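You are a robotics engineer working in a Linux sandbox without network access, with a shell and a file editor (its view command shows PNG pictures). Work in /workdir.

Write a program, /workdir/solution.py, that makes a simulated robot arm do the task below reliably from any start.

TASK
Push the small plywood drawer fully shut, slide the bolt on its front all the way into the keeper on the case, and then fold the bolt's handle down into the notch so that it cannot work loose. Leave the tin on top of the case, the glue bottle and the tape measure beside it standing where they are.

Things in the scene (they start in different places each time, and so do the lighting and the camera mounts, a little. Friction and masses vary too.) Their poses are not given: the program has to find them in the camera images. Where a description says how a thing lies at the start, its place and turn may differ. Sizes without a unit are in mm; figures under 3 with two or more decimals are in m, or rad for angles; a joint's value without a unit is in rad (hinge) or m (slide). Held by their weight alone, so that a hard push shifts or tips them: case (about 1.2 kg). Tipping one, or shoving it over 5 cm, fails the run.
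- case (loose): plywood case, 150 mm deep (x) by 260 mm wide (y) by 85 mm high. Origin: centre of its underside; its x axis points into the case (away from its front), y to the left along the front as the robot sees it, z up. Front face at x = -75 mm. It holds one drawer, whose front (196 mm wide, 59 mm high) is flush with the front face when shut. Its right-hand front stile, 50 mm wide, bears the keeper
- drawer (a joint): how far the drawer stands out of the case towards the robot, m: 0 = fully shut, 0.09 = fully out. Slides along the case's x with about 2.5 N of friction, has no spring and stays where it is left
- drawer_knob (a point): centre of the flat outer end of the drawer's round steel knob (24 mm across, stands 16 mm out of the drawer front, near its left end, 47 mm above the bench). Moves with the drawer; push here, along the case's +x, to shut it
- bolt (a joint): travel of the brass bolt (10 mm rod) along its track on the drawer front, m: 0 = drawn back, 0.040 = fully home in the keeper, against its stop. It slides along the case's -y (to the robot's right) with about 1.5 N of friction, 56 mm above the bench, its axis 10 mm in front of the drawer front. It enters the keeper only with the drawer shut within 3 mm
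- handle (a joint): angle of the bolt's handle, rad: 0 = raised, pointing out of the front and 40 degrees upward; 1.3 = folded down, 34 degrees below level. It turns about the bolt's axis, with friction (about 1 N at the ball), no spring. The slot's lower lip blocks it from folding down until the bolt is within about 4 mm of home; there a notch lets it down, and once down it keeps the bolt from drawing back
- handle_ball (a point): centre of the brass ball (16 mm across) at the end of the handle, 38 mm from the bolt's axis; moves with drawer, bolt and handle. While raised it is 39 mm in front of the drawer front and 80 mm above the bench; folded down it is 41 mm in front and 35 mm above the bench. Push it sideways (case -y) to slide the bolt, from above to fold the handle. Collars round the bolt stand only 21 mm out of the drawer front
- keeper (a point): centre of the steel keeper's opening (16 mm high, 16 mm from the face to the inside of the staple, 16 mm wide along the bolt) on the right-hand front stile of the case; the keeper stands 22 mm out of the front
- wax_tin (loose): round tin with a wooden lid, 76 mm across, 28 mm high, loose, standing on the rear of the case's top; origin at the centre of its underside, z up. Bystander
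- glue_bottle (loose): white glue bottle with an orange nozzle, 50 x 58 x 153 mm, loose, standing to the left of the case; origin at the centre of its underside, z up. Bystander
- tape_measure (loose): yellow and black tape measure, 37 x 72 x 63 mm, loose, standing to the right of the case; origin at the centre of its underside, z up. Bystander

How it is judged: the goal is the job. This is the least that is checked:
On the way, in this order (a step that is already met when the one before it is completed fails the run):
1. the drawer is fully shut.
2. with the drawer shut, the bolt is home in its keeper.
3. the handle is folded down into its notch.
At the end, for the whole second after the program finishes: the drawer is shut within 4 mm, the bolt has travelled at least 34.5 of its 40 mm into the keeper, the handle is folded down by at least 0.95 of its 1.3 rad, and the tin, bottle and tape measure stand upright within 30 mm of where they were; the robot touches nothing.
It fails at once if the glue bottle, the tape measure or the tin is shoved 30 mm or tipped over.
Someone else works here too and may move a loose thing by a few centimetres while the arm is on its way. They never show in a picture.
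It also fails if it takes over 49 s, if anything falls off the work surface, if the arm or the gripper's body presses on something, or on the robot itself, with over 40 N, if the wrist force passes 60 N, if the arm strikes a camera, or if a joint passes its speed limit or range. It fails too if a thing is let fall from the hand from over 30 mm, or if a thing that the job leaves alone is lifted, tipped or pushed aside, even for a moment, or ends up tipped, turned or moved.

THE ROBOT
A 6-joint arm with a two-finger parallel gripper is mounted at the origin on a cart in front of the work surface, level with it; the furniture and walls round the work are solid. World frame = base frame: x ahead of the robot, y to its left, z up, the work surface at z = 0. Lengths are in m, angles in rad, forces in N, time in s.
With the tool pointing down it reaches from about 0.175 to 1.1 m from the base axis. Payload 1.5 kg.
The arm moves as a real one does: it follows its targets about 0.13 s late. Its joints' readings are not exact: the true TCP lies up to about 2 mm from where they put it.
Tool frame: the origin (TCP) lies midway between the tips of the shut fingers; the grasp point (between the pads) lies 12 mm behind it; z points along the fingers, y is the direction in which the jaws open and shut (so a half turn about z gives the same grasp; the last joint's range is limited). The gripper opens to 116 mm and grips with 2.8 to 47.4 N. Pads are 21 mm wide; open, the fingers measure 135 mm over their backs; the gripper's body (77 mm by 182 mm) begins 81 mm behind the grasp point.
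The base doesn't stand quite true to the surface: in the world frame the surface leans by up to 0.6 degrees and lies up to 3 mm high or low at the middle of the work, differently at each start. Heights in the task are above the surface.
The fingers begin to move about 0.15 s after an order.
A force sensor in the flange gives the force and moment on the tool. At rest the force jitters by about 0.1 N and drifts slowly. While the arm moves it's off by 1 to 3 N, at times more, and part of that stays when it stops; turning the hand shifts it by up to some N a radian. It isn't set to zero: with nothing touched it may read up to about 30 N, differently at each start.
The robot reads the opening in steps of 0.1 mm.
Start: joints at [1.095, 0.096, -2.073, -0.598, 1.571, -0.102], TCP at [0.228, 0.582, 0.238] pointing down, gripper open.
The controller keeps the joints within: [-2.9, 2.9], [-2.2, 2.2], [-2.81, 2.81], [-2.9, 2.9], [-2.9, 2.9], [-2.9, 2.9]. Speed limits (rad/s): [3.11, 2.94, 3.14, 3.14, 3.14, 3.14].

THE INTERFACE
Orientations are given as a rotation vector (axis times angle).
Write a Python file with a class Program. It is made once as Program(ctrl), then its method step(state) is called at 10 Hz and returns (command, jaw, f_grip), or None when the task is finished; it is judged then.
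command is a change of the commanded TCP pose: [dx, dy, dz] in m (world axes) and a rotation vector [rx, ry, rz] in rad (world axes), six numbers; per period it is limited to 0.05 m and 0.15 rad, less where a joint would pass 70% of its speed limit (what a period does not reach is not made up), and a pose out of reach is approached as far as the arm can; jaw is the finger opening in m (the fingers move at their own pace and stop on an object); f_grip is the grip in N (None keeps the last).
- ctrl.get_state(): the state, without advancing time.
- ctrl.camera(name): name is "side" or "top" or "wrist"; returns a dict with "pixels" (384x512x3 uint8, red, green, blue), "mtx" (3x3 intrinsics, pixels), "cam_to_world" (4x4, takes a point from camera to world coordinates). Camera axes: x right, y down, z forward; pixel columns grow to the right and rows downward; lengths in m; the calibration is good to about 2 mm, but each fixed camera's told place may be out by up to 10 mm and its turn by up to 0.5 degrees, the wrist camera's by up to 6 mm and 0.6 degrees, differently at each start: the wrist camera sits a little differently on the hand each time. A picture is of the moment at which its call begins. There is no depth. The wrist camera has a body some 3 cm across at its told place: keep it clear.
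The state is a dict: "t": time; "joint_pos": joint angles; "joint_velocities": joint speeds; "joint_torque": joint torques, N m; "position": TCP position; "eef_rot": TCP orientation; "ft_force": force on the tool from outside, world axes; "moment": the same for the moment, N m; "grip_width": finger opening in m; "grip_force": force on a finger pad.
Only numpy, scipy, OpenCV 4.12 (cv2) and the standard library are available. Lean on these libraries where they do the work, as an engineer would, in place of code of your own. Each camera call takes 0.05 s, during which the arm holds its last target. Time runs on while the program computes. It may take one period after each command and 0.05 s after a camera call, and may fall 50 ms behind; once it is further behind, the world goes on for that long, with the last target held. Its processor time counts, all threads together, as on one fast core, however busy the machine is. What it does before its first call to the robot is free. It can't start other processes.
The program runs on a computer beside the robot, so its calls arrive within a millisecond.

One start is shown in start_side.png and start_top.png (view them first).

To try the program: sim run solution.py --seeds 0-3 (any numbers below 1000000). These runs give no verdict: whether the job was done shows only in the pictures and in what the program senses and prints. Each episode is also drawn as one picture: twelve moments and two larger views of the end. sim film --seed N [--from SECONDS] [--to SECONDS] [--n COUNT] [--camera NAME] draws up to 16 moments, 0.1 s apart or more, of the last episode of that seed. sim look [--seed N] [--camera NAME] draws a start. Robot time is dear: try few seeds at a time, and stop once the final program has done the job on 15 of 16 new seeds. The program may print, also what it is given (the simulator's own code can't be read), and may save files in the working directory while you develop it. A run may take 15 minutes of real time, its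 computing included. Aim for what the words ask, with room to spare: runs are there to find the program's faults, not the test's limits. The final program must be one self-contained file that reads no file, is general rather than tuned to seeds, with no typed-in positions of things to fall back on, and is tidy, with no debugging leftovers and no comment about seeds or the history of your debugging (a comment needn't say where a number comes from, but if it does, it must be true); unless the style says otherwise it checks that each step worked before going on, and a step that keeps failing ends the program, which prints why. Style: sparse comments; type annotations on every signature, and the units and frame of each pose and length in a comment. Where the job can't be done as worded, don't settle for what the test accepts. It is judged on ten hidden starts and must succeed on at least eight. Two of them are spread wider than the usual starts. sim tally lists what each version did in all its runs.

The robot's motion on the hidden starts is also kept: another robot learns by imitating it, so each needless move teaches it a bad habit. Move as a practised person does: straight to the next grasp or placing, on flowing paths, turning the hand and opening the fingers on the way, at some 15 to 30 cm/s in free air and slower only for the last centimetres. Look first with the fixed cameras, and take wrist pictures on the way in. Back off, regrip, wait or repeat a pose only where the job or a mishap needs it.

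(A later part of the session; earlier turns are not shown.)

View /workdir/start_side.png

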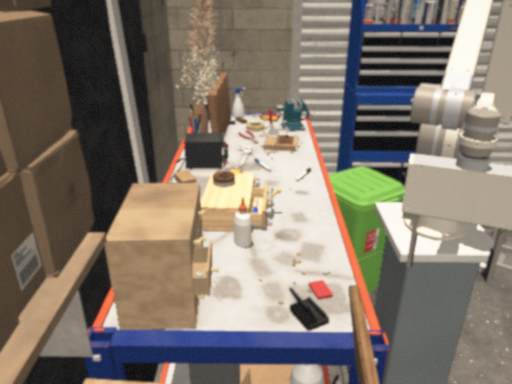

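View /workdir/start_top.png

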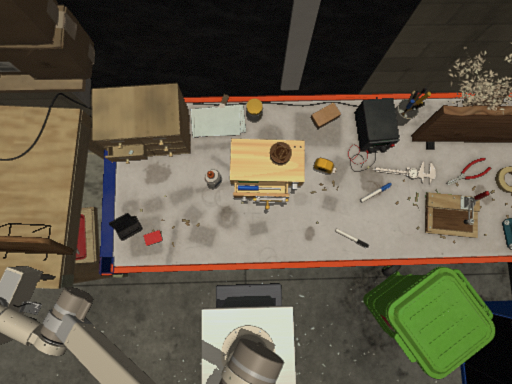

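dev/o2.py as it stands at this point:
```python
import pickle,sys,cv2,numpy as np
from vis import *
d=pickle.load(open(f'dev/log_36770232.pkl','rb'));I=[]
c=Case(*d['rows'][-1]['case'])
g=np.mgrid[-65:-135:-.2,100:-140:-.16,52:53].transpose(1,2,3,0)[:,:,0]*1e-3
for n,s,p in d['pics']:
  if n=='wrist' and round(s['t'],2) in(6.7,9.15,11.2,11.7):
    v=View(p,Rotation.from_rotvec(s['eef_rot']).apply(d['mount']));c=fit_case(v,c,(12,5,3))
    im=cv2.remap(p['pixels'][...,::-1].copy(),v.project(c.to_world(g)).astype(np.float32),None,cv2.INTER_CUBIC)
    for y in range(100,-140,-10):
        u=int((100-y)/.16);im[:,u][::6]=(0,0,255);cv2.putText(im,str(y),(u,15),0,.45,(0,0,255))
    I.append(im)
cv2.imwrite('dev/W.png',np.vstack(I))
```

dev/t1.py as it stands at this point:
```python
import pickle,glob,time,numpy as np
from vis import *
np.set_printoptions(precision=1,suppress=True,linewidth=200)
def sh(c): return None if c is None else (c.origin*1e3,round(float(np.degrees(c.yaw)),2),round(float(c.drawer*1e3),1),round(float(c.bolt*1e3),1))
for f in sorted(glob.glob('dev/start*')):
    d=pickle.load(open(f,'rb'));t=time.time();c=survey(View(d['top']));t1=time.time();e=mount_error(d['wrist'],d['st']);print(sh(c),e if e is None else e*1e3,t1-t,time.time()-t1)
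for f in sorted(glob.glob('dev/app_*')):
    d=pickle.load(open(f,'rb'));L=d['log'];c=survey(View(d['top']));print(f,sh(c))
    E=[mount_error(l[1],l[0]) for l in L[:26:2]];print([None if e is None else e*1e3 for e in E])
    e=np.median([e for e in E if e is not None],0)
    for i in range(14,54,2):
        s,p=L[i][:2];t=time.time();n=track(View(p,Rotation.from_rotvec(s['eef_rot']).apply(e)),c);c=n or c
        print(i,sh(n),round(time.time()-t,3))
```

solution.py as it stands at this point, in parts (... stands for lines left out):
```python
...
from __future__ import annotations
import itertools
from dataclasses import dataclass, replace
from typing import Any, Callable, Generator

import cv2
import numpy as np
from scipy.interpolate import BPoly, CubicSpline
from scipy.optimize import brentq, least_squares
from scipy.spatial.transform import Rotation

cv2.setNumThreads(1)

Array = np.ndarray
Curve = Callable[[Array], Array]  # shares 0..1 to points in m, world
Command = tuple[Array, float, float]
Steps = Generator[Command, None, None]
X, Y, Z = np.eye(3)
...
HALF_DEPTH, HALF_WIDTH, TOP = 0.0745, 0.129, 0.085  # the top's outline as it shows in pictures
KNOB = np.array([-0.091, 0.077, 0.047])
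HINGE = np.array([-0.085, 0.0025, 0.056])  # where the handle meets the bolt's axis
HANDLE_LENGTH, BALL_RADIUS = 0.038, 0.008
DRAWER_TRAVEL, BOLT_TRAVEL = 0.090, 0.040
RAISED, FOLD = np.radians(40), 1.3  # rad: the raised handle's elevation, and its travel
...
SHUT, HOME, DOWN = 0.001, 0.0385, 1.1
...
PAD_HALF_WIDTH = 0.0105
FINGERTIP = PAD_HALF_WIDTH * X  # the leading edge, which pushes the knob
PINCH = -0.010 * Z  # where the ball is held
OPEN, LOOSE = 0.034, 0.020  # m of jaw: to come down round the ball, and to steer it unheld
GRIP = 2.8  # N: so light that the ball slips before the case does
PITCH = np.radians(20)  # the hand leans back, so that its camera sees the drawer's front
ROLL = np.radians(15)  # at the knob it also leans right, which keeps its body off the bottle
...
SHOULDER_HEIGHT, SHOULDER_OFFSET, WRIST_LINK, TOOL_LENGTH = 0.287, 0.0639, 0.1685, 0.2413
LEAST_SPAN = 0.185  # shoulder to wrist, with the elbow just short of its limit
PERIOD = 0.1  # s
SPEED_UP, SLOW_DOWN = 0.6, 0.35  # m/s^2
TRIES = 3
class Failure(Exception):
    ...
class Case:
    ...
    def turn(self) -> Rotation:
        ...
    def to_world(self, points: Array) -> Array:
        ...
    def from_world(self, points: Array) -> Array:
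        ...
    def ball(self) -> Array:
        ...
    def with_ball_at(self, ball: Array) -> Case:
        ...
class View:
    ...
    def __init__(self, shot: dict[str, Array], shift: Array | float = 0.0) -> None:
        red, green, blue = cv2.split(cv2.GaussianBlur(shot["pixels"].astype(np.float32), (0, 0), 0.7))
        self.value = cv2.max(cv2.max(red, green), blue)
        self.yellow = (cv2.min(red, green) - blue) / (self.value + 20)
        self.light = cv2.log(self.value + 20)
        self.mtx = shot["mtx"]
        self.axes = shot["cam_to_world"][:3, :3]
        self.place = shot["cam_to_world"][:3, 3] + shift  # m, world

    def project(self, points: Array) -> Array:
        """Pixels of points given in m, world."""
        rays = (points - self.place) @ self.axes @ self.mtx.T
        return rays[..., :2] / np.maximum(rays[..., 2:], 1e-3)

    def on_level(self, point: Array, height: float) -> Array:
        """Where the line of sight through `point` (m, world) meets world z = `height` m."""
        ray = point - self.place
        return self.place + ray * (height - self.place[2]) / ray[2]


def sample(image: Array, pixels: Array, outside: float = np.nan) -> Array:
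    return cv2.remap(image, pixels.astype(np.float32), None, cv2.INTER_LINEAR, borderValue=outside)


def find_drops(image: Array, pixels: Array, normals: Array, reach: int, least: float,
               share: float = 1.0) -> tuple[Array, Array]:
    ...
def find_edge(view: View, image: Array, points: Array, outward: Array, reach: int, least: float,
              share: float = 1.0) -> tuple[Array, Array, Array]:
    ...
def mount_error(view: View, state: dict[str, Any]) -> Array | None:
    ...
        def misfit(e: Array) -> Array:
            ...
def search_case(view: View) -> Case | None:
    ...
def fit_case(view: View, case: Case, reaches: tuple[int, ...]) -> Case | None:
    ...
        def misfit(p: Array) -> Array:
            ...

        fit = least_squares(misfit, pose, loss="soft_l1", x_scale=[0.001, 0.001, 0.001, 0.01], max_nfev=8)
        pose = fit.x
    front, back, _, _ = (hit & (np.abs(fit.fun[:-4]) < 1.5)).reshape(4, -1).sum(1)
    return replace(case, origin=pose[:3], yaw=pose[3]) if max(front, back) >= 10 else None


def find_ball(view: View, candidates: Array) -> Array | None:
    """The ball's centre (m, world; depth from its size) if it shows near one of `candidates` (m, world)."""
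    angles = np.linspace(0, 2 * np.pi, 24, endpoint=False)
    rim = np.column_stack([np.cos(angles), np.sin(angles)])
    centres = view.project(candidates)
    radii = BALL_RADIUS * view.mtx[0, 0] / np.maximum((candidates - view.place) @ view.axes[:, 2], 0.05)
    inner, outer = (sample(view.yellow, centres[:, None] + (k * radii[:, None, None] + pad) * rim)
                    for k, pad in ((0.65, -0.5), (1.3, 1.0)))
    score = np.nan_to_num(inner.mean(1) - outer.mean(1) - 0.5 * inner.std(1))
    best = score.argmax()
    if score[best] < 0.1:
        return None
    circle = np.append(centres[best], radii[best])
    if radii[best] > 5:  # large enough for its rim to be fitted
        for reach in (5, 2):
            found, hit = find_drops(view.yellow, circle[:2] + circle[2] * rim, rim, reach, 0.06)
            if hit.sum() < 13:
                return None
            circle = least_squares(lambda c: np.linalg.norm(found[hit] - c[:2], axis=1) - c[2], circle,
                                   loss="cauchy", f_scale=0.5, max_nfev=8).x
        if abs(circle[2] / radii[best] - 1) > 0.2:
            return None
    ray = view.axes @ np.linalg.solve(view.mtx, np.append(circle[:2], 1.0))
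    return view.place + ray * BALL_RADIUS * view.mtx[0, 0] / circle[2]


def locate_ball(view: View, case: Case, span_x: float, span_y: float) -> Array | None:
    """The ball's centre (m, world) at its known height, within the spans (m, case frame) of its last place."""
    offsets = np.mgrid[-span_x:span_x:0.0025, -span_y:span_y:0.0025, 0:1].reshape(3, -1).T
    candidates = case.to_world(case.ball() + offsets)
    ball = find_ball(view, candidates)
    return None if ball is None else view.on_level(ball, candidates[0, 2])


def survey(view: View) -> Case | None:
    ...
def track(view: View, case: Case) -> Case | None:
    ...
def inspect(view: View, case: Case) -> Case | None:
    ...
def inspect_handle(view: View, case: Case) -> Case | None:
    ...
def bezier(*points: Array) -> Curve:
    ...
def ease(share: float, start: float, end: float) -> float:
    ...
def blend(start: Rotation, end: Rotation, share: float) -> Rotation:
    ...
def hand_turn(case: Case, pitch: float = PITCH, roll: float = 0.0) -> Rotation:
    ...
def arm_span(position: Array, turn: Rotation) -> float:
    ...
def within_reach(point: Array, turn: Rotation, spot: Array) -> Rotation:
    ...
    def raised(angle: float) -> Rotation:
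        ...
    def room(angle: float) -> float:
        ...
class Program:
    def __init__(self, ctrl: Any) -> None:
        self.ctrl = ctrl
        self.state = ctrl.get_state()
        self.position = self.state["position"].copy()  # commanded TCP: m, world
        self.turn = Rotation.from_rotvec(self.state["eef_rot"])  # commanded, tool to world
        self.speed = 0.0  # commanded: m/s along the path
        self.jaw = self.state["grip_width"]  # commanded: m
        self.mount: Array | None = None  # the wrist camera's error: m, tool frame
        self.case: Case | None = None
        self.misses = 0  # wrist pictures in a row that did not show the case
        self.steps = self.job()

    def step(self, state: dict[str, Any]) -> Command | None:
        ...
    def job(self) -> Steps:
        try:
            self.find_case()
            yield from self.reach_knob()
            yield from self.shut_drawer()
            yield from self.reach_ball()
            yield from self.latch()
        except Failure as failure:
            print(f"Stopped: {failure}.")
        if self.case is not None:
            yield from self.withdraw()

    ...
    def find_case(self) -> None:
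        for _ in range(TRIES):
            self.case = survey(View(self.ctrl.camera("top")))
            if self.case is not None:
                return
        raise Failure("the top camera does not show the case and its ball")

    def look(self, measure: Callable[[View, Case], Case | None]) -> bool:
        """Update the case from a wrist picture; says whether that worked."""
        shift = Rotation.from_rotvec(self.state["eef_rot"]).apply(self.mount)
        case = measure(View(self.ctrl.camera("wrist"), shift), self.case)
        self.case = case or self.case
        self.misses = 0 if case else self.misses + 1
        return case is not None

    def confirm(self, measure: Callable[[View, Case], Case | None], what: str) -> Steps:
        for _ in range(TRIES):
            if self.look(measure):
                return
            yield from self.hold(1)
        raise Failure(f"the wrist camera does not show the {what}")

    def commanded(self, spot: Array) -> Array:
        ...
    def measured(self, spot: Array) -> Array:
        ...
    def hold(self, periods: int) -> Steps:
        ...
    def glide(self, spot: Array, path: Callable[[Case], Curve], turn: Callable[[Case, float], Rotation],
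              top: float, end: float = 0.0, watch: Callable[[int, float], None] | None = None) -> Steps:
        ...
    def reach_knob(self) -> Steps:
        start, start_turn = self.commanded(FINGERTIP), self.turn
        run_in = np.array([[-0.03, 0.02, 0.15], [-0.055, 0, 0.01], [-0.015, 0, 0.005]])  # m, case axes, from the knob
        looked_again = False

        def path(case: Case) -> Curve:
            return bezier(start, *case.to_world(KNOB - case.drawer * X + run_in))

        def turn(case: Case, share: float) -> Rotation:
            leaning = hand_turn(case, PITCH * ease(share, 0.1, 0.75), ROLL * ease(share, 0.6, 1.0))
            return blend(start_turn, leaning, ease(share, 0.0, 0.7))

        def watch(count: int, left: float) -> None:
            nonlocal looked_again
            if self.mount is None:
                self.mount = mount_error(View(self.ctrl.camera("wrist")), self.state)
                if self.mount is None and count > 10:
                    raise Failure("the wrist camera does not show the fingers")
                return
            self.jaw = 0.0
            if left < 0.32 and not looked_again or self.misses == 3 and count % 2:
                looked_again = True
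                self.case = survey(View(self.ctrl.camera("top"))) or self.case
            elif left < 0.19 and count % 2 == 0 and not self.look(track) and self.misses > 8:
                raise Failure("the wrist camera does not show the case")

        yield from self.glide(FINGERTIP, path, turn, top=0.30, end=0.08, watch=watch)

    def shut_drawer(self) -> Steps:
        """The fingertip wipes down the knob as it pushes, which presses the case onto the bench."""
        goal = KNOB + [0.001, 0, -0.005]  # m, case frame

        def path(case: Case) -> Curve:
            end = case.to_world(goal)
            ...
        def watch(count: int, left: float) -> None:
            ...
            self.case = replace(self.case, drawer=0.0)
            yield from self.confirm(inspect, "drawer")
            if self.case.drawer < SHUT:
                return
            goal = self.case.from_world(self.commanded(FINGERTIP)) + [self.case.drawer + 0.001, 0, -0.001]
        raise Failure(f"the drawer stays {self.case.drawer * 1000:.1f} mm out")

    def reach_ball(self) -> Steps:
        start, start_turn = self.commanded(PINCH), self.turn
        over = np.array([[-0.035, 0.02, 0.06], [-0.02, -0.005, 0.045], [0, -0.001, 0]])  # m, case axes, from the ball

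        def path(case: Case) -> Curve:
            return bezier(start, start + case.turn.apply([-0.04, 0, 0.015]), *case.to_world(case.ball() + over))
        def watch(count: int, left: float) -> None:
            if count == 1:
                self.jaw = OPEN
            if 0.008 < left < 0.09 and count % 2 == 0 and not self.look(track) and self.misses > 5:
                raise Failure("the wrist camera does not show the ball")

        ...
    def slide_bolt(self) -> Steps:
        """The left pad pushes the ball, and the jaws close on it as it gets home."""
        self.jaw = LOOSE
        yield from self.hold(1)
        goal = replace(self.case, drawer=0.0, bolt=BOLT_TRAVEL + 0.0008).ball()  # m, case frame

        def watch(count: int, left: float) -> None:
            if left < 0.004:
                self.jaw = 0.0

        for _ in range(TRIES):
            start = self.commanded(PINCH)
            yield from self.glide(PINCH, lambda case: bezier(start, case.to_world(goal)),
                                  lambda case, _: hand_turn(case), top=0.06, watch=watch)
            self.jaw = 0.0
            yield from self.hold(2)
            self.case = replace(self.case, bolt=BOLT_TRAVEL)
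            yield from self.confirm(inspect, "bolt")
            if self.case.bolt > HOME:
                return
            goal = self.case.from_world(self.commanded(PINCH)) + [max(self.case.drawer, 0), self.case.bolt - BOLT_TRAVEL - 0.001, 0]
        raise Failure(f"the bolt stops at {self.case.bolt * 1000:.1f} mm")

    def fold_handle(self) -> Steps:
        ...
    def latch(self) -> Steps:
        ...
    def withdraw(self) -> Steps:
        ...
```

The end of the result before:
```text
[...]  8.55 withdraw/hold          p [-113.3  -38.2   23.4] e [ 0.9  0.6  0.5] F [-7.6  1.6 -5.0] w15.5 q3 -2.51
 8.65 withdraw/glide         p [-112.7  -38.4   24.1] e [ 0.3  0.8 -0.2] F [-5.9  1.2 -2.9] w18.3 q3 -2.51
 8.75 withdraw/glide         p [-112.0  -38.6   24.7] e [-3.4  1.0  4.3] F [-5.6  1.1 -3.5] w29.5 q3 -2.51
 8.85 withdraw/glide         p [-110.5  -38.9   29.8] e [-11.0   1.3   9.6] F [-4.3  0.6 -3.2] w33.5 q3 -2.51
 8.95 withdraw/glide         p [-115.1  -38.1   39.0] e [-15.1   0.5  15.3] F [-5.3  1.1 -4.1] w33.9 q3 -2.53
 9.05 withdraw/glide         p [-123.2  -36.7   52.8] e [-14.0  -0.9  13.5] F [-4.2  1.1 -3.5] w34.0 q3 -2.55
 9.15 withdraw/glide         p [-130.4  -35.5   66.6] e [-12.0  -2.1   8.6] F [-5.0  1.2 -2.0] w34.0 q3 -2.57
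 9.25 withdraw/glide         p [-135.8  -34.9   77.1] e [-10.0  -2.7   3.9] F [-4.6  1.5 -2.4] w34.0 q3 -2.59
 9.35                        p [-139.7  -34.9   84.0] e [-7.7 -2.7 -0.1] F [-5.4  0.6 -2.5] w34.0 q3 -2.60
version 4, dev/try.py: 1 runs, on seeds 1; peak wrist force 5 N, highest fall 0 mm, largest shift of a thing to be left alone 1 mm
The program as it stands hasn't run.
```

```bash
cd /workdir; python3 - <<'E'
s=open('solution.py').read()
a=s.index("def find_ball");b=s.index("def locate_ball")
s=s[:a]+'''def find_ball(view: View, candidates: Array) -> Array | None:
    """The ball's centre (m, world; range from its size) if it shows near one of `candidates` (m, world)."""
    sight = candidates.mean(0) - view.place
    angles = np.linspace(0, 2 * np.pi, 24, endpoint=False)
    rim = BALL_RADIUS * np.column_stack([np.cos(angles), np.sin(angles)]) @ null_space(sight[None]).T
    pixel = np.linalg.norm(sight) / view.mtx[0, 0] / BALL_RADIUS  # in ball radii
    inner, outer = (sample(view.yellow, view.project(candidates[:, None] + size * rim))
                    for size in (0.65 - 0.5 * pixel, 1.3 + pixel))
    score = np.nan_to_num(inner.mean(1) - outer.mean(1) - 0.5 * inner.std(1))
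    if score.max() < 0.1:
        return None
    centre = guess = candidates[score.argmax()]
    if pixel > 0.2:  # too small for its rim to be fitted
        return centre
    for reach in (5, 2):
        pixels = view.project(centre + rim)
        found, hit = find_drops(view.yellow, pixels, unit(pixels - view.project(centre)), reach, 0.06)
        if hit.sum() < 13:
            return None
        rays = view.rays(found[hit])
        centre = least_squares(lambda c: np.linalg.norm(np.cross(c - view.place, rays), axis=1) - BALL_RADIUS,
                               centre, loss="cauchy", f_scale=0.0003, x_scale=0.001, gtol=None, max_nfev=10).x
    return centre if np.linalg.norm(centre - guess) < 0.2 * np.linalg.norm(sight) else None


'''+s[b:]
s=s.replace('''    def on_level(self''','''    def rays(self, pixels: Array) -> Array:
        """Unit lines of sight, world axes."""
        return unit(np.column_stack([pixels, np.ones(len(pixels))]) @ np.linalg.inv(self.mtx).T @ self.axes.T)

    def on_level(self''')
s=s.replace('''def sample(''','''def unit(vectors: Array) -> Array:
    return vectors / np.linalg.norm(vectors, axis=-1, keepdims=True)


def sample(''')
s=s.replace("from scipy.optimize","from scipy.linalg import null_space\nfrom scipy.optimize")
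open('solution.py','w').write(s)
E
cat > dev/t3.py <<'E'
import pickle,glob,time,sys,numpy as np
sys.path.insert(0,'/workdir')
from solution import *
np.set_printoptions(precision=1,suppress=True,linewidth=200)
def sh(c): return None if c is None else (c.origin*1e3,round(float(np.degrees(c.yaw)),2),round(float(c.drawer*1e3),1),round(float(c.bolt*1e3),1))
d=pickle.load(open('dev/log_36770232.pkl','rb'));c=survey(View(d['pics'][0][2]))
for n,s,p in d['pics']:
    if n=='wrist' and 1<s['t']<4.2:
        v=View(p,Rotation.from_rotvec(s['eef_rot']).apply(d['mount']));t=time.time();k=track(v,c);t=time.time()-t;c=k or c
        b=find_ball(v,c.to_world(c.ball())[None])
        print(round(s['t'],2),sh(k),v.project(c.to_world(c.ball())),None if b is None else b[2]*1e3,round(t,3))
for f in sorted(glob.glob('dev/app_*')):
    d=pickle.load(open(f,'rb'));L=d['log'];c=survey(View(d['top']));print(f,sh(c))
    e=mount_error(View(L[0][1]),L[0][0])
    for i in range(12,54,3):
        s,p=L[i][:2];v=View(p,Rotation.from_rotvec(s['eef_rot']).apply(e));n=track(v,c);c=n or c;b=find_ball(v,c.to_world(c.ball())[None])
        print(i,sh(n),v.project(c.to_world(c.ball())),None if b is None else round(b[2]*1e3,1))
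E
python3 dev/t3.py
```

```text
1.85 None [489.  124.4] None 0.005
2.1 (array([640.4, -32.2,   0. ]), -5.39, 36.8, 4.4) [476.  135.5] 74.79895496204415 0.012
2.35 (array([640.8, -32.7,   0. ]), -5.42, 36.9, 4.5) [445.2 155.1] 73.2989637393684 0.01
2.6 None [403.4 167.2] 73.71787661585377 0.004
2.85 None [387.  181.2] 74.79652415717588 0.004
3.15 None [388.8 190.1] 74.01227959223766 0.004
3.4 None [411.3 185.8] 74.6812810594808 0.004
3.65 None [406.2 187.7] 75.32505816788183 0.004
3.9 None [378.9 218.9] 74.44813823992986 0.004
4.15 (array([641.4, -34.5,   0. ]), -5.38, 37.2, 2.7) [379.1 256.2] 74.38330599802855 0.011
dev/app_6025.pkl (array([601.2, -35.9,   0. ]), -10.87, 42.5, 7.5)
12 None [568.7 254.8] None
15 (array([591.7, -26.6,  -0. ]), -11.85, 40.5, 4.4) [484.7 184.8] 59.0
18 (array([593.5, -27.1,  -0. ]), -11.86, 40.4, 6.3) [407.6 163.5] 63.5
21 (array([598.2, -28.4,  -5.5]), -11.8, 43.9, 6.6) [360.2 175.9] 69.0
24 (array([598.3, -28.3,  -5.4]), -11.77, 41.9, 8.6) [352.3 176.1] 68.0
27 (array([598.3, -28.4,  -5.4]), -11.79, 41.9, 8.7) [353.6 175. ] 68.6
30 (array([598.4, -29. ,  -5.3]), -11.96, 42.3, 9.1) [366.5 173.9] 70.6
33 (array([598.2, -29.4,  -5.3]), -12.05, 42.2, 9.3) [387.8 174.3] 72.6
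36 (array([598.3, -29.4,  -5.3]), -12.04, 42.3, 9.3) [391.4 179.7] 72.4
39 (array([598.4, -29.1,  -5.3]), -11.99, 42.3, 9.3) [371.9 179. ] 71.9
42 (array([598.3, -29. ,  -4.8]), -12.01, 41.9, 9.3) [331.9 167.9] 71.4
45 (array([598.3, -29. ,  -4.8]), -11.93, 42.1, 9.0) [330.2 167.4] 70.9
48 (array([598.3, -28.8,  -4.5]), -11.85, 42.0, 8.8) [311.1 183.6] 70.5
51 (array([598.7, -28.3,  -3.4]), -11.72, 42.5, 8.5) [267.8 243.9] 67.7
dev/app_6295.pkl (array([ 632.2, -101.8,   -0. ]), -9.83, 62.5, 10.0)
12 None [584.4 272.4] None
15 None [506.8 195.6] None
18 (array([ 639.5, -105.3,   -0. ]), -9.63, 62.2, 11.2) [428.9 175.2] 65.9
21 (array([ 639.2, -104.5,    1.3]), -9.61, 61.4, 11.4) [373.6 178.5] 71.2
24 (array([ 639.1, -104.5,    1.4]), -9.61, 61.8, 10.6) [362.3 179.8] 71.1
27 (array([ 639.1, -104.6,    1.4]), -9.62, 61.9, 10.6) [363.7 183.2] 71.9
30 (array([ 639. , -104.7,    1.5]), -9.6, 61.9, 10.7) [379.2 184.8] 73.6
33 (array([ 639. , -104.8,    1.5]), -9.61, 62.1, 10.7) [404.  188.5] 77.7
36 (array([ 639. , -104.9,    1.5]), -9.62, 62.1, 10.7) [406.2 190.7] 78.2
39 (array([ 639.1, -104.9,    1.5]), -9.6, 62.1, 10.5) [384.2 187.9] 77.5
42 (array([ 639.1, -104.9,    1.6]), -9.59, 61.9, 10.3) [341.8 175.3] 75.7
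45 (array([ 639. , -104.9,    1.6]), -9.58, 61.9, 10.2) [338.4 171.9] 75.7
48 (array([ 639.3, -105. ,    1.4]), -9.59, 62.2, 10.0) [321.5 187.5] 74.0
51 None [277.6 244.6] None
dev/app_6382.pkl (array([636.6, -19.7,   0. ]), -5.03, 35.0, 5.0)
12 None [573.  248.9] None
15 (array([643.5,  14.3,  -0. ]), -5.93, 25.9, -7.9) [457.  151.3] None
18 (array([640.2, -32.6,   0. ]), -5.43, 36.7, 4.9) [421.5 151.6] 68.3
21 (array([642.3, -32.8,  -2. ]), -5.46, 38.3, 5.2) [366.7 154.1] 70.4
24 (array([642.4, -32.9,  -2.1]), -5.48, 37.5, 6.0) [356.9 153.5] 70.2
27 (array([642.4, -32.9,  -2. ]), -5.47, 37.4, 6.0) [358.1 151. ] 71.1
30 (array([642.3, -33.3,  -2. ]), -5.5, 37.5, 5.9) [371.5 144.3] 74.6
33 (array([642.2, -33.5,  -2. ]), -5.53, 37.4, 6.0) [393.2 135.7] 75.7
36 (array([642.3, -33.5,  -2. ]), -5.52, 37.4, 6.0) [395.9 140.6] 76.7
39 (array([642.4, -33.5,  -2. ]), -5.51, 37.5, 5.9) [375.6 143.5] 76.1
42 (array([642.4, -33.5,  -1.8]), -5.48, 37.3, 5.6) [335.5 138.4] 74.0
45 (array([642.4, -33.5,  -1.8]), -5.48, 37.4, 5.4) [332.1 135.8] 74.2
48 (array([642.6, -33.5,  -1.9]), -5.46, 37.5, 5.3) [314.8 151.1] 75.0
51 (array([643.1, -33.3,  -2.1]), -5.41, 37.9, 4.8) [271.3 209.1] 73.7
dev/app_6860.pkl (array([ 685.1, -103. ,    0. ]), 4.73, 62.5, 7.5)
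12 None [612.4 305. ] None
15 (array([726.8, -43.7,   0. ]), 4.73, 62.5, 7.5) [489.  167.1] 96.2
18 (array([ 672. , -109.4,    0. ]), 3.71, 61.5, 7.1) [431.9 207.4] 71.0
21 (array([ 674. , -108.4,   -1.7]), 3.75, 62.7, 7.7) [366.9 196.1] 73.2
24 (array([ 674.3, -107.9,   -1.9]), 3.78, 62.3, 8.3) [350.5 202.4] 72.8
27 (array([ 674.4, -107.9,   -2.1]), 3.77, 62.3, 8.3) [350.8 204.2] 72.5
30 (array([ 674.5, -107.7,   -2.6]), 3.74, 62.6, 8.3) [361.9 210.4] 73.7
33 (array([ 674.4, -107.6,   -2.6]), 3.66, 62.5, 8.6) [380.  221.3] 74.6
36 (array([ 674.5, -107.4,   -2.6]), 3.68, 62.7, 8.8) [383.2 224.5] 74.8
39 (array([ 674.7, -107.5,   -2.6]), 3.68, 62.8, 8.9) [365.6 220.3] 74.6
42 (array([ 674.7, -107.9,   -2.1]), 3.7, 62.2, 8.5) [325.  201.1] 74.6
45 (array([ 674.8, -107.9,   -2.3]), 3.71, 62.4, 8.4) [321.7 196.9] 74.6
48 (array([ 675.3, -107.9,   -2. ]), 3.74, 62.2, 8.3) [306.9 212.8] 71.0
51 (array([ 676.1, -107.2,   -2. ]), 3.83, 62.9, 8.1) [260.7 270.3] 59.7
```

```bash
cd /workdir; cat > dev/t4.py <<'E'
import pickle,glob,time,sys,numpy as np
sys.path.insert(0,'/workdir')
from solution import *
d=pickle.load(open('dev/log_36770232.pkl','rb'))
P=[p for n,s,p in d['pics'] if round(s['t'],2) in (2.6,)]
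for f in sorted(glob.glob('dev/app_*')):
    P.append(pickle.load(open(f,'rb'))['log'][15 if f[-8:-4] in('6382','6860') else 30][1])
I=[]
for p in P:
    v=View(p);r,g,b=cv2.split(p['pixels'].astype(np.float32))
    sat=(v.value-b)/(v.value+20)
    I.append(np.hstack([cv2.resize(x[80:260,270:512],None,fx=2,fy=2) for x in (p['pixels'][...,::-1],cv2.cvtColor(np.clip(v.yellow*500,0,255).astype(np.uint8),8),cv2.cvtColor(np.clip(sat*330,0,255).astype(np.uint8),8))]))
cv2.imwrite('dev/W.png',np.vstack(I))
E
python3 dev/t4.py
```

View /workdir/dev/W.png

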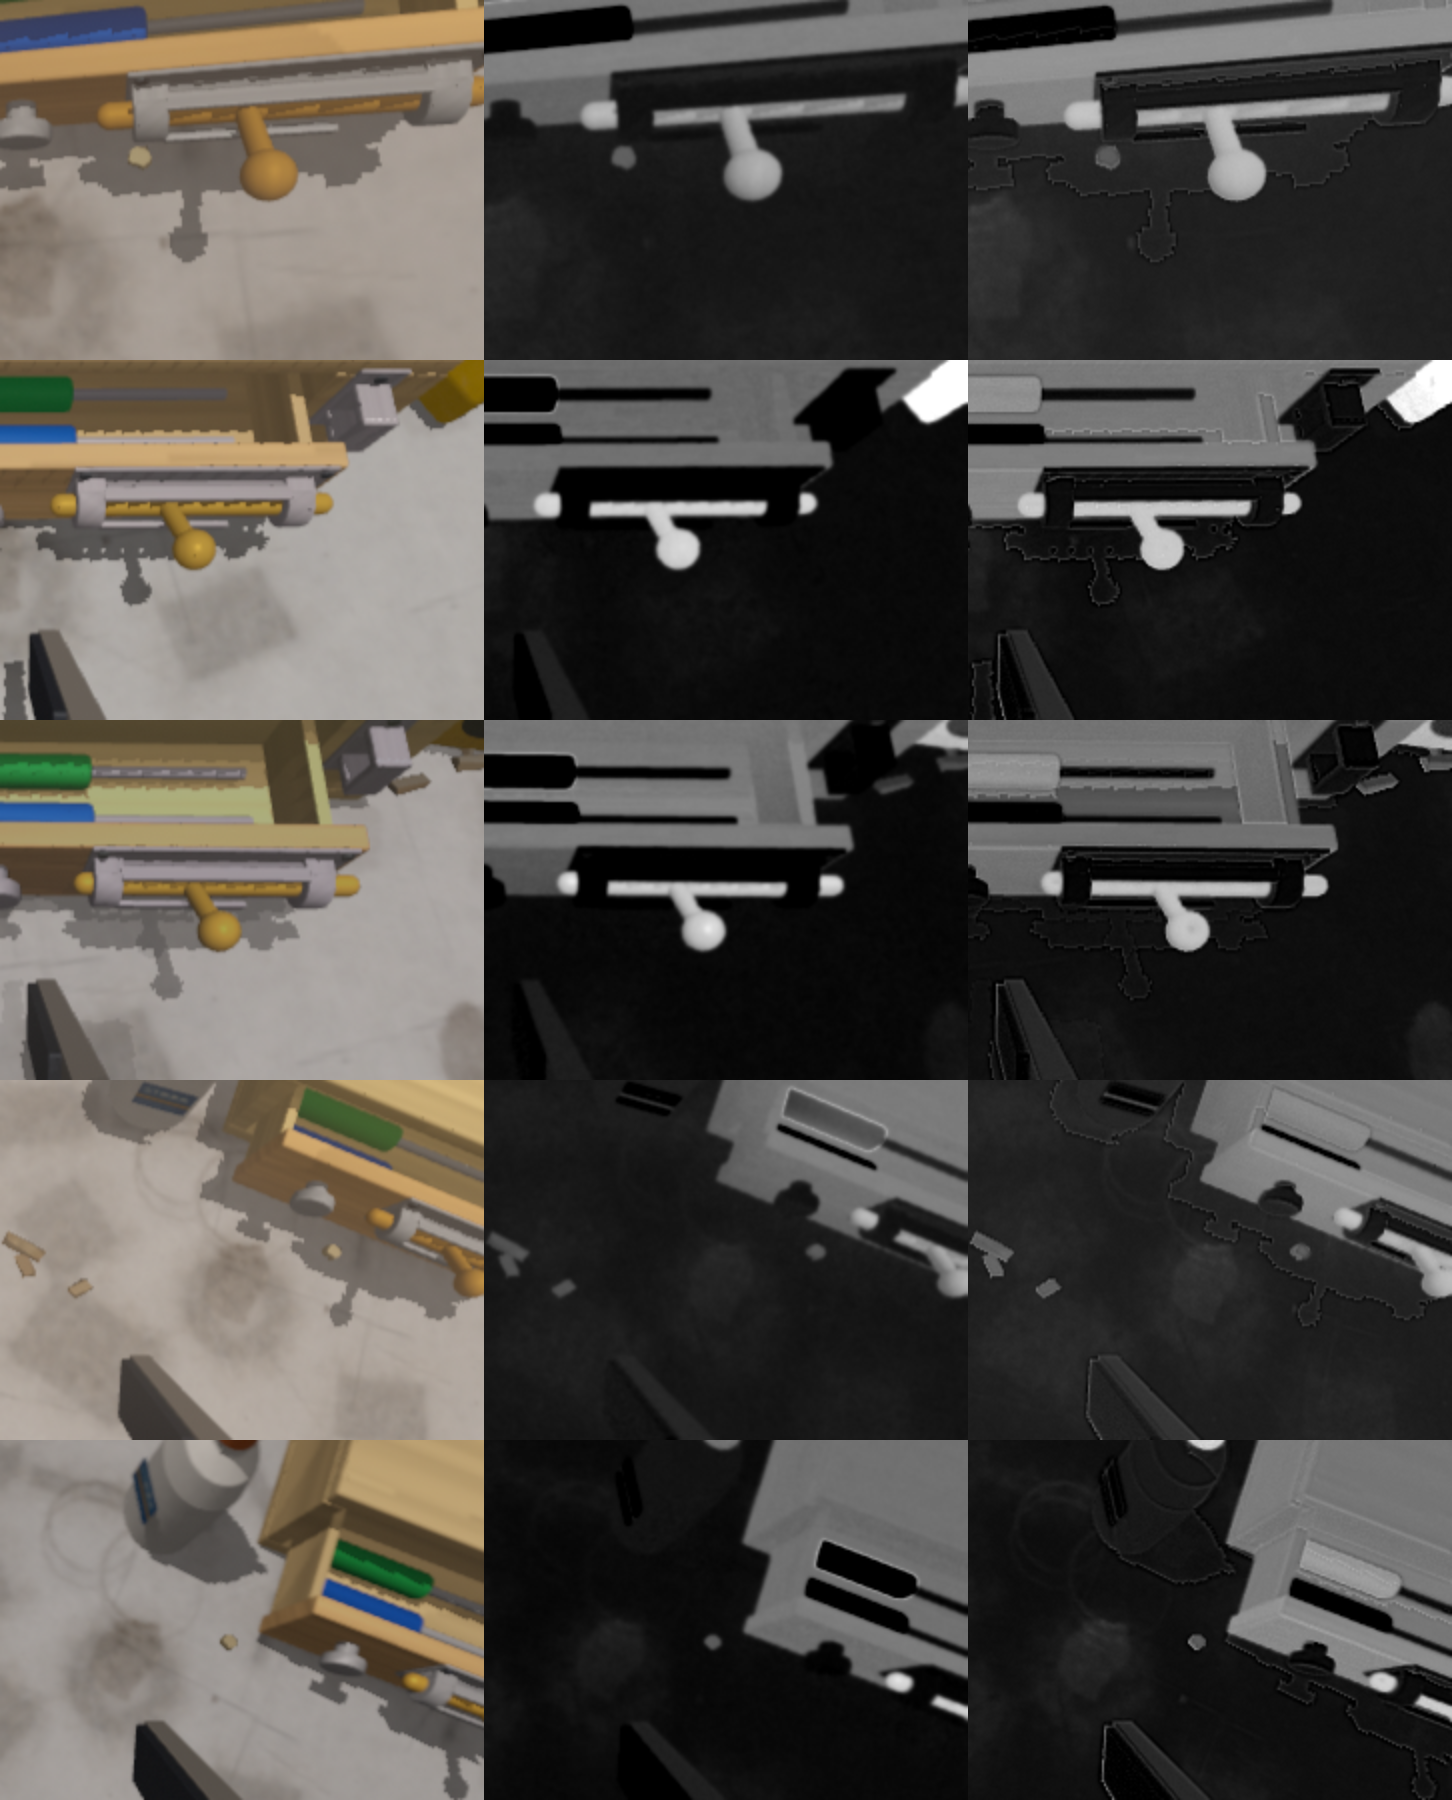

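```bash
cd /workdir; python3 - <<'E'
s=open('solution.py').read()
s=s.replace("self.yellow = (cv2.min(red, green) - blue) / (self.value + 20)","self.yellow = np.maximum(cv2.min(red, green) - blue, 0) / (self.value + 20)")
s=s.replace("""    score = np.nan_to_num(inner.mean(1) - outer.mean(1) - 0.5 * inner.std(1))
    if score.max() < 0.1:""","""    score = np.nan_to_num(np.quantile(inner, 0.2, axis=1) - np.quantile(outer, 0.65, axis=1))
    if score.max() < 0.08:""")
s=s.replace("""        centre = least_squares(lambda c: np.linalg.norm(np.cross(c - view.place, rays), axis=1) - BALL_RADIUS,
                               centre, loss="cauchy", f_scale=0.0003, x_scale=0.001, gtol=None, max_nfev=10).x
    return centre if np.linalg.norm(centre - guess) < 0.2 * np.linalg.norm(sight) else None
""","""        fit = least_squares(lambda c: np.linalg.norm(np.cross(c - view.place, rays), axis=1) - BALL_RADIUS,
                            centre, loss="cauchy", f_scale=0.0003, x_scale=0.001, gtol=None, max_nfev=10)
        centre = fit.x
    is_round = (np.abs(fit.fun) < 0.0006).sum() >= 13
    return centre if is_round and np.linalg.norm(centre - guess) < 0.15 * np.linalg.norm(sight) else None
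""")
open('solution.py','w').write(s)
E
sed -i 's/^    if score.max() < 0.08:/    print("%.2f"%score.max(),end=" ")\n&/' solution.py; python3 dev/t3.py | cut -c1-150; python3 - <<'E'
import pickle,glob,time
from solution import *
for f in sorted(glob.glob('dev/start*')):
    d=pickle.load(open(f,'rb'));t=time.time();print(survey(View(d['top'])),time.time()-t)
E
sed -i '/print("%.2f"%score/d' solution.py
```

```text
0.22 0.14 -0.10 1.85 None [489.  124.4] None 0.007
0.24 0.20 2.1 (array([640.4, -32.2,   0. ]), -5.39, 36.8, 4.4) [476.  135.5] 74.841582446437 0.015
0.24 0.22 2.35 (array([640.8, -32.7,   0. ]), -5.42, 36.9, 4.5) [445.2 155.1] 73.31732240278424 0.012
0.24 0.23 2.6 (array([640.9, -33.9,   0. ]), -5.4, 36.8, 3.4) [403.6 166.9] 73.7559596654147 0.012
0.25 0.25 2.85 (array([640.9, -34.2,   0. ]), -5.38, 36.8, 3.1) [387.3 180.6] 74.74494526238233 0.013
0.24 0.24 3.15 (array([641. , -34.2,   0. ]), -5.38, 36.8, 3.1) [389.1 189.5] 74.01544385017972 0.012
0.25 0.23 3.4 (array([640.9, -34. ,   0. ]), -5.39, 36.8, 3.2) [411.4 185.4] 74.73135288953308 0.012
0.24 0.23 3.65 (array([640.9, -34.1,   0. ]), -5.39, 36.8, 3.1) [406.3 187.2] 74.9375324255834 0.012
0.25 0.26 3.9 (array([641.2, -34.5,   0. ]), -5.33, 37.0, 2.7) [379.1 218.2] 74.44751504019088 0.013
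0.27 0.27 4.15 (array([641.5, -34.5,   0. ]), -5.32, 37.3, 2.6) [379.1 256.2] 74.38102919619976 0.013
0.28 dev/app_6025.pkl (array([601.2, -35.9,   0. ]), -10.87, 42.5, 7.5)
0.00 0.00 12 None [568.7 254.8] None
0.30 0.23 15 (array([591.7, -26.6,  -0. ]), -11.85, 40.5, 4.4) [484.7 184.8] 59.0
0.35 0.37 18 (array([593.5, -27.1,  -0. ]), -11.86, 40.3, 6.3) [407.6 163.4] 63.8
0.38 0.32 21 (array([598.2, -28.4,  -5.5]), -11.81, 43.9, 6.6) [360.2 175.9] 68.9
0.39 0.39 24 (array([598.3, -28.3,  -5.4]), -11.77, 41.9, 8.7) [352.3 176.1] 67.9
0.39 0.39 27 (array([598.3, -28.4,  -5.4]), -11.79, 42.0, 8.7) [353.6 175. ] 68.6
0.39 0.39 30 (array([598.4, -29. ,  -5.3]), -11.96, 42.3, 9.1) [366.5 173.9] 70.6
0.39 0.38 33 (array([598.2, -29.4,  -5.3]), -12.05, 42.2, 9.3) [387.8 174.3] 72.6
0.38 0.38 36 (array([598.3, -29.4,  -5.3]), -12.04, 42.3, 9.4) [391.4 179.7] 72.4
0.39 0.39 39 (array([598.4, -29.1,  -5.3]), -11.98, 42.3, 9.3) [371.9 179. ] 71.9
0.39 0.39 42 (array([598.3, -29. ,  -4.8]), -12.01, 41.9, 9.3) [331.9 167.9] 71.4
0.39 0.39 45 (array([598.3, -29. ,  -4.8]), -11.93, 42.1, 9.0) [330.2 167.4] 70.9
0.39 0.39 48 (array([598.3, -28.8,  -4.5]), -11.85, 42.0, 8.8) [311.1 183.6] 70.5
0.37 0.36 51 (array([598.7, -28.3,  -3.4]), -11.71, 42.5, 8.4) [267.8 243.9] 66.9
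0.31 dev/app_6295.pkl (array([ 632.2, -101.8,   -0. ]), -9.83, 62.5, 10.0)
0.00 0.00 12 None [584.4 272.4] None
0.07 0.00 15 None [506.8 195.6] None
0.34 0.33 18 (array([ 639.5, -105.3,   -0. ]), -9.63, 62.2, 11.2) [428.9 175.2] 65.7
0.36 0.36 21 (array([ 639.2, -104.5,    1.2]), -9.62, 61.4, 11.3) [373.5 178.6] 70.9
0.37 0.36 24 (array([ 639.1, -104.6,    1.4]), -9.61, 61.8, 10.6) [362.3 179.8] 70.8
0.36 0.36 27 (array([ 639.2, -104.6,    1.4]), -9.62, 61.9, 10.6) [363.7 183.3] 71.2
0.36 0.35 30 (array([ 639. , -104.7,    1.5]), -9.6, 61.9, 10.7) [379.2 184.8] 73.6
0.37 0.34 33 (array([ 639. , -104.8,    1.5]), -9.61, 62.1, 10.7) [404.  188.5] 77.7
0.37 0.35 36 (array([ 639. , -104.9,    1.5]), -9.62, 62.1, 10.7) [406.2 190.7] 78.2
0.36 0.35 39 (array([ 639.1, -104.9,    1.5]), -9.6, 62.1, 10.5) [384.1 187.9] 77.4
0.37 0.36 42 (array([ 639.1, -104.9,    1.6]), -9.59, 61.9, 10.3) [341.8 175.3] 75.5
0.36 0.36 45 (array([ 639. , -104.9,    1.6]), -9.58, 61.9, 10.2) [338.4 171.9] 75.4
0.37 0.37 48 (array([ 639.3, -105. ,    1.4]), -9.59, 62.2, 10.0) [321.5 187.5] 74.0
0.16 -0.02 51 None [277.6 244.6] None
0.22 dev/app_6382.pkl (array([636.6, -19.7,   0. ]), -5.03, 35.0, 5.0)
0.00 0.00 12 None [573.  248.9] None
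0.07 -0.22 15 None [496.1 179.3] None
0.19 0.18 18 (array([640.2, -32.6,   0. ]), -5.43, 36.7, 4.9) [421.5 151.6] 68.2
0.24 0.20 21 (array([642.3, -32.8,  -2. ]), -5.46, 38.3, 5.2) [366.7 154.1] 70.6
0.26 0.23 24 (array([642.4, -32.9,  -2.1]), -5.48, 37.5, 6.0) [356.9 153.5] 70.1
0.22 0.22 27 (array([642.4, -32.9,  -2. ]), -5.47, 37.4, 6.0) [358.1 151. ] 71.1
0.23 0.22 30 (array([642.3, -33.3,  -2. ]), -5.5, 37.5, 5.9) [371.5 144.3] 74.5
0.19 0.18 33 (array([642.2, -33.5,  -2. ]), -5.53, 37.4, 6.0) [393.2 135.7] 75.7
0.20 0.19 36 (array([642.3, -33.5,  -2. ]), -5.52, 37.5, 6.0) [395.9 140.6] 76.6
0.22 0.22 39 (array([642.4, -33.5,  -2. ]), -5.51, 37.5, 5.9) [375.6 143.5] 76.1
0.26 0.23 42 (array([642.4, -33.5,  -1.8]), -5.47, 37.3, 5.6) [335.5 138.4] 74.0
0.24 0.23 45 (array([642.4, -33.5,  -1.8]), -5.48, 37.4, 5.4) [332.1 135.8] 74.2
0.25 0.25 48 (array([642.6, -33.5,  -1.9]), -5.46, 37.5, 5.3) [314.8 151.1] 74.5
0.29 0.29 51 (array([643.1, -33.3,  -2.1]), -5.41, 37.9, 4.8) [271.3 209.1] 73.8
0.27 dev/app_6860.pkl (array([ 685.1, -103. ,    0. ]), 4.73, 62.5, 7.5)
0.00 0.00 12 None [612.4 305. ] None
0.10 0.00 15 None [528.3 225. ] None
0.40 0.40 18 (array([ 672. , -109.4,    0. ]), 3.71, 61.5, 7.1) [431.9 207.4] 70.9
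0.40 0.40 21 (array([ 674. , -108.4,   -1.7]), 3.75, 62.8, 7.7) [366.9 196.1] 73.3
0.40 0.40 24 (array([ 674.3, -107.9,   -1.9]), 3.78, 62.3, 8.3) [350.5 202.4] 72.9
0.40 0.40 27 (array([ 674.4, -107.9,   -2.1]), 3.77, 62.3, 8.3) [350.8 204.2] 72.4
0.40 0.40 30 (array([ 674.5, -107.7,   -2.6]), 3.74, 62.6, 8.3) [361.9 210.4] 73.8
0.41 0.41 33 (array([ 674.4, -107.6,   -2.6]), 3.66, 62.5, 8.6) [380.  221.3] 74.6
0.40 0.40 36 (array([ 674.5, -107.4,   -2.6]), 3.68, 62.7, 8.8) [383.2 224.5] 74.8
0.41 0.41 39 (array([ 674.7, -107.5,   -2.6]), 3.68, 62.8, 8.9) [365.6 220.3] 74.6
0.40 0.40 42 (array([ 674.7, -107.9,   -2.1]), 3.7, 62.2, 8.5) [325.  201.1] 74.6
0.40 0.40 45 (array([ 674.8, -107.9,   -2.3]), 3.71, 62.4, 8.4) [321.7 196.9] 74.6
0.40 0.40 48 (array([ 675.3, -107.9,   -2. ]), 3.74, 62.2, 8.3) [306.9 212.8] 71.0
0.36 0.36 51 (array([ 676.1, -107.2,   -2. ]), 3.83, 62.9, 8.1) [260.7 270.3] 59.7
0.28 Case(origin=array([ 0.60121313, -0.0359101 ,  0.        ]), yaw=np.float64(-0.1896685228717915), drawer=np.float64(0.042499999999999996), bolt=np.float64(0.007500000000000001), handle=0.0) 0.05591535568237305
0.28 Case(origin=array([ 0.59564405, -0.0597556 ,  0.        ]), yaw=np.float64(-0.3477921402311484), drawer=np.float64(0.059999999999999984), bolt=np.float64(0.0049999999999999906), handle=0.0) 0.051433563232421875
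0.22 Case(origin=array([ 0.63663844, -0.01974378,  0.        ]), yaw=np.float64(-0.08773284838492382), drawer=np.float64(0.03499999999999999), bolt=np.float64(0.005000000000000001), handle=0.0) 0.050785064697265625
0.27 Case(origin=array([ 0.68509499, -0.10295396,  0.        ]), yaw=np.float64(0.08248798755445559), drawer=np.float64(0.06249999999999996), bolt=np.float64(0.007500000000000002), handle=0.0) 0.05204916000366211
0.29 Case(origin=array([ 0.65132574, -0.03793649, -0.        ]), yaw=np.float64(0.11153031325303267), drawer=np.float64(0.045), bolt=np.float64(0.007499999999999999), handle=0.0) 0.05144476890563965
0.31 Case(origin=array([ 0.63224884, -0.10176018, -0.        ]), yaw=np.float64(-0.17158650121556254), drawer=np.float64(0.06250000000000001), bolt=np.float64(0.009999999999999995), handle=0.0) 0.0514981746673584
```

```bash
cd /workdir; python3 - <<'E'
s=open('solution.py').read()
s=s.replace("""            if 0.008 < left < 0.09 and count % 2 == 0 and not self.look(track) and self.misses > 5:
                raise Failure("the wrist camera does not show the ball")
""","""            if 0.008 < left < 0.09 and count % 2 == 0:
                self.look(track)
""")
s=s.replace("""        self.misses = 0 if case else self.misses + 1
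""","")
s=s.replace("""                self.misses = 0
""","")
s=s.replace("""            elif left < 0.19 and count % 2 == 0 and not self.look(track) and self.misses > 8:
                raise Failure("the wrist camera does not show the case")
""","""            elif left < 0.19 and count % 2 == 0:
                self.misses = 0 if self.look(track) else self.misses + 1
                if self.misses > 8:
                    raise Failure("the wrist camera does not show the case")
""")
s=s.replace("end=0.08, watch=watch)\n","end=0.08, watch=watch)\n        self.misses = 0\n")
s=s.replace("# wrist pictures in a row that did not show the case","# wrist pictures in a row, on the way in, that did not show the case")
s=s.replace("""        self.jaw = LOOSE
        yield from self.hold(1)
""","")
s=s.replace("""        for _ in range(TRIES):
            yield from self.slide_bolt()""","""        for attempt in range(TRIES):
            self.jaw = LOOSE
            if attempt:
                yield from self.hold(2)
            yield from self.slide_bolt()""")
open('solution.py','w').write(s)
E
cat > dev/sum.py <<'E'
import pickle,sys,glob,os,cv2,numpy as np,itertools
sys.path.insert(0,'/workdir')
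from solution import *
np.set_printoptions(precision=1,suppress=True,linewidth=220,floatmode='fixed',sign=' ')
I=[]
for f in sorted(glob.glob('dev/log_*.pkl'),key=os.path.getmtime)[-int(sys.argv[1]):]:
    d=pickle.load(open(f,'rb'));R=d['rows'];C=[Case(*r['case']) for r in R]
    ip=next((i for i,r in enumerate(R) if r['ph'].startswith('shut')),len(R)-1)
    ib=next((i for i,r in enumerate(R) if r['ph'].startswith('reach_ball')),len(R)-1)
    il=next((i for i,r in enumerate(R) if r['ph'].startswith('latch')),len(R)-1)
    n,s,p=d['pics'][-1];v=View(p,Rotation.from_rotvec(s['eef_rot']).apply(d['mount']));c=fit_case(v,C[-1],(12,4)) or C[-1]
    b=locate_ball(v,replace(c,handle=1.3),.02,.02)
    ph=[k.split('/')[-2][:5]+k[-5] for k,_ in itertools.groupby(r['ph'] for r in R[:-1])]
    print(f[8:16],'T%.1f'%R[-1]['st']['t'],'top',C[0].origin[:2]*1e3,'%.0f d%.0f'%(np.degrees(C[0].yaw),C[0].drawer*1e3),'wrist-top',(C[ip].origin-C[0].origin)[:2]*1e3,'%.1f'%np.degrees(C[ip].yaw-C[0].yaw),
      '| push yaw %.1f d%.1f'%(np.degrees(C[ib].yaw-C[ip].yaw),C[ib].drawer*1e3),'| ball z%.1f d%.1f b%.1f'%(C[il].origin[2]*1e3,C[il].drawer*1e3,C[il].bolt*1e3),'| d%.1f b%.1f h%.2f'%(C[-1].drawer*1e3,C[-1].bolt*1e3,C[-1].handle),
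      '| latch shift',(c.origin-C[il].origin)[:2]*1e3,'%.1f'%np.degrees(c.yaw-C[il].yaw),'end ball',None if b is None else c.from_world(b)[:2]*1e3,'q3 %.2f'%min(r['st']['joint_pos'][2] for r in R),'tpush %.1f'%R[ip]['st']['t'],len(ph))
    I.append(cv2.putText(cv2.resize(p['pixels'][60:260,90:410,::-1],None,fx=1.5,fy=1.5,interpolation=cv2.INTER_CUBIC),f[8:16],(5,20),0,.6,(0,0,255),2))
while len(I)%4:I.append(I[0]*0)
cv2.imwrite('dev/W.png',np.vstack([np.hstack(I[i:i+4]) for i in range(0,len(I),4)]))
E
cat solution.py dev/logger.py > dev/try.py; sim run dev/try.py --seeds 2-9 | grep -v drawn; python3 dev/sum.py 8; sim tally | tail -2
```

View /workdir/dev/W.png

```text
seed 2: ran (10.9 s)
  peaks (forces smoothed over 0.04 s; joint_speed as a share of its limit): {'wrist_N': 4.68, 'joint_speed': 0.32}
  printed:
    log 34370431
seed 3: ran (10.65 s)
  peaks (forces smoothed over 0.04 s; joint_speed as a share of its limit): {'wrist_N': 5.34, 'joint_speed': 0.39}
  printed:
    log 34710375
seed 4: ran (10.1 s)
  peaks (forces smoothed over 0.04 s; joint_speed as a share of its limit): {'wrist_N': 6.45, 'joint_speed': 0.43}
  printed:
    log 36740239
seed 5: ran (10.85 s)
  peaks (forces smoothed over 0.04 s; joint_speed as a share of its limit): {'wrist_N': 4.79, 'joint_speed': 0.33}
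  printed:
    log 33530388
seed 6: ran (11.05 s)
  peaks (forces smoothed over 0.04 s; joint_speed as a share of its limit): {'wrist_N': 5.0, 'joint_speed': 0.31}
  printed:
    log 35100470
seed 7: ran (6.75 s)
  peaks (forces smoothed over 0.04 s; joint_speed as a share of its limit): {'wrist_N': 9.23, 'joint_speed': 0.48}
  printed:
    Stopped: the wrist camera does not show the drawer.
    log 35030282
seed 8: ran (10.0 s)
  peaks (forces smoothed over 0.04 s; joint_speed as a share of its limit): {'wrist_N': 5.01, 'joint_speed': 0.56}
  printed:
    log 33870211
seed 9: ran (9.85 s)
  peaks (forces smoothed over 0.04 s; joint_speed as a share of its limit): {'wrist_N': 7.26, 'joint_speed': 0.36}
  printed:
    log 34460244
8 run
34710375 T9.3 top [601.2 -35.9] -11 d42 wrist-top [-7.0  5.5] -1.0 | push yaw 0.3 d-0.4 | ball z-4.0 d1.0 b8.0 | d2.4 b40.5 h1.29 | latch shift [ -2.2 -12.5] 7.8 end ball [-117.8  -38.1] q3 -2.76 tpush 2.9 14
36740239 T8.8 top [ 632.2 -101.8] -10 d63 wrist-top [ 7.9 -2.3] 0.3 | push yaw -0.7 d-0.3 | ball z0.7 d-0.7 b9.5 | d-0.5 b40.1 h1.30 | latch shift [ 0.9 -0.8] 0.4 end ball [-117.8  -37.8] q3 -2.76 tpush 3.0 10
33530388 T9.5 top [651.3 -37.9] 6 d45 wrist-top [-3.1 -4.1] -0.6 | push yaw -0.8 d1.0 | ball z-3.0 d2.0 b6.2 | d0.9 b38.8 h1.30 | latch shift [ 1.5 -9.6] 5.6 end ball [-115.0  -38.1] q3 -2.75 tpush 3.0 14
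34370431 T9.6 top [ 685.1 -103.0] 5 d62 wrist-top [-13.1  -6.6] -0.9 | push yaw -0.1 d-0.7 | ball z-3.1 d-0.2 b7.5 | d1.1 b40.4 h1.30 | latch shift [-1.5 -5.1] 2.9 end ball [-115.5  -37.7] q3 -2.75 tpush 3.2 12
35030282 T5.4 top [ 600.2   32.4] -25 d65 wrist-top [-5.7 -1.0] -0.7 | push yaw 0.2 d0.0 | ball z-0.0 d0.0 b9.2 | d0.0 b9.2 h0.00 | latch shift [ 0.4 -0.2] -0.1 end ball None q3 -2.64 tpush 2.5 6
35100470 T9.7 top [ 660.0 -173.5] -24 d35 wrist-top [-4.2  3.0] -0.7 | push yaw -0.1 d-0.5 | ball z-0.4 d-0.6 b2.8 | d-0.2 b40.4 h1.30 | latch shift [-7.8 -7.2] 6.1 end ball [-116.4  -37.8] q3 -2.63 tpush 3.2 14
33870211 T8.7 top [ 589.8    9.2] 13 d43 wrist-top [-3.0 -0.8] -0.7 | push yaw -0.5 d-0.7 | ball z-2.7 d-0.2 b6.0 | d1.0 b40.0 h1.30 | latch shift [ 1.1 -2.1] 1.6 end ball [-116.7  -35.7] q3 -2.76 tpush 2.9 12
34460244 T8.5 top [ 585.7   11.3] 39 d42 wrist-top [-11.2  -9.0] -0.6 | push yaw -0.1 d-1.1 | ball z-2.5 d-0.7 b7.3 | d0.1 b40.1 h1.30 | latch shift [ 1.0 -1.2] 1.1 end ball [-115.7  -33.2] q3 -2.76 tpush 3.0 10
version 5, dev/try.py: 8 runs, on seeds 2-9; peak wrist force 9 N, highest fall 0 mm, largest shift of a thing to be left alone 9 mm
The program as it stands hasn't run.
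```

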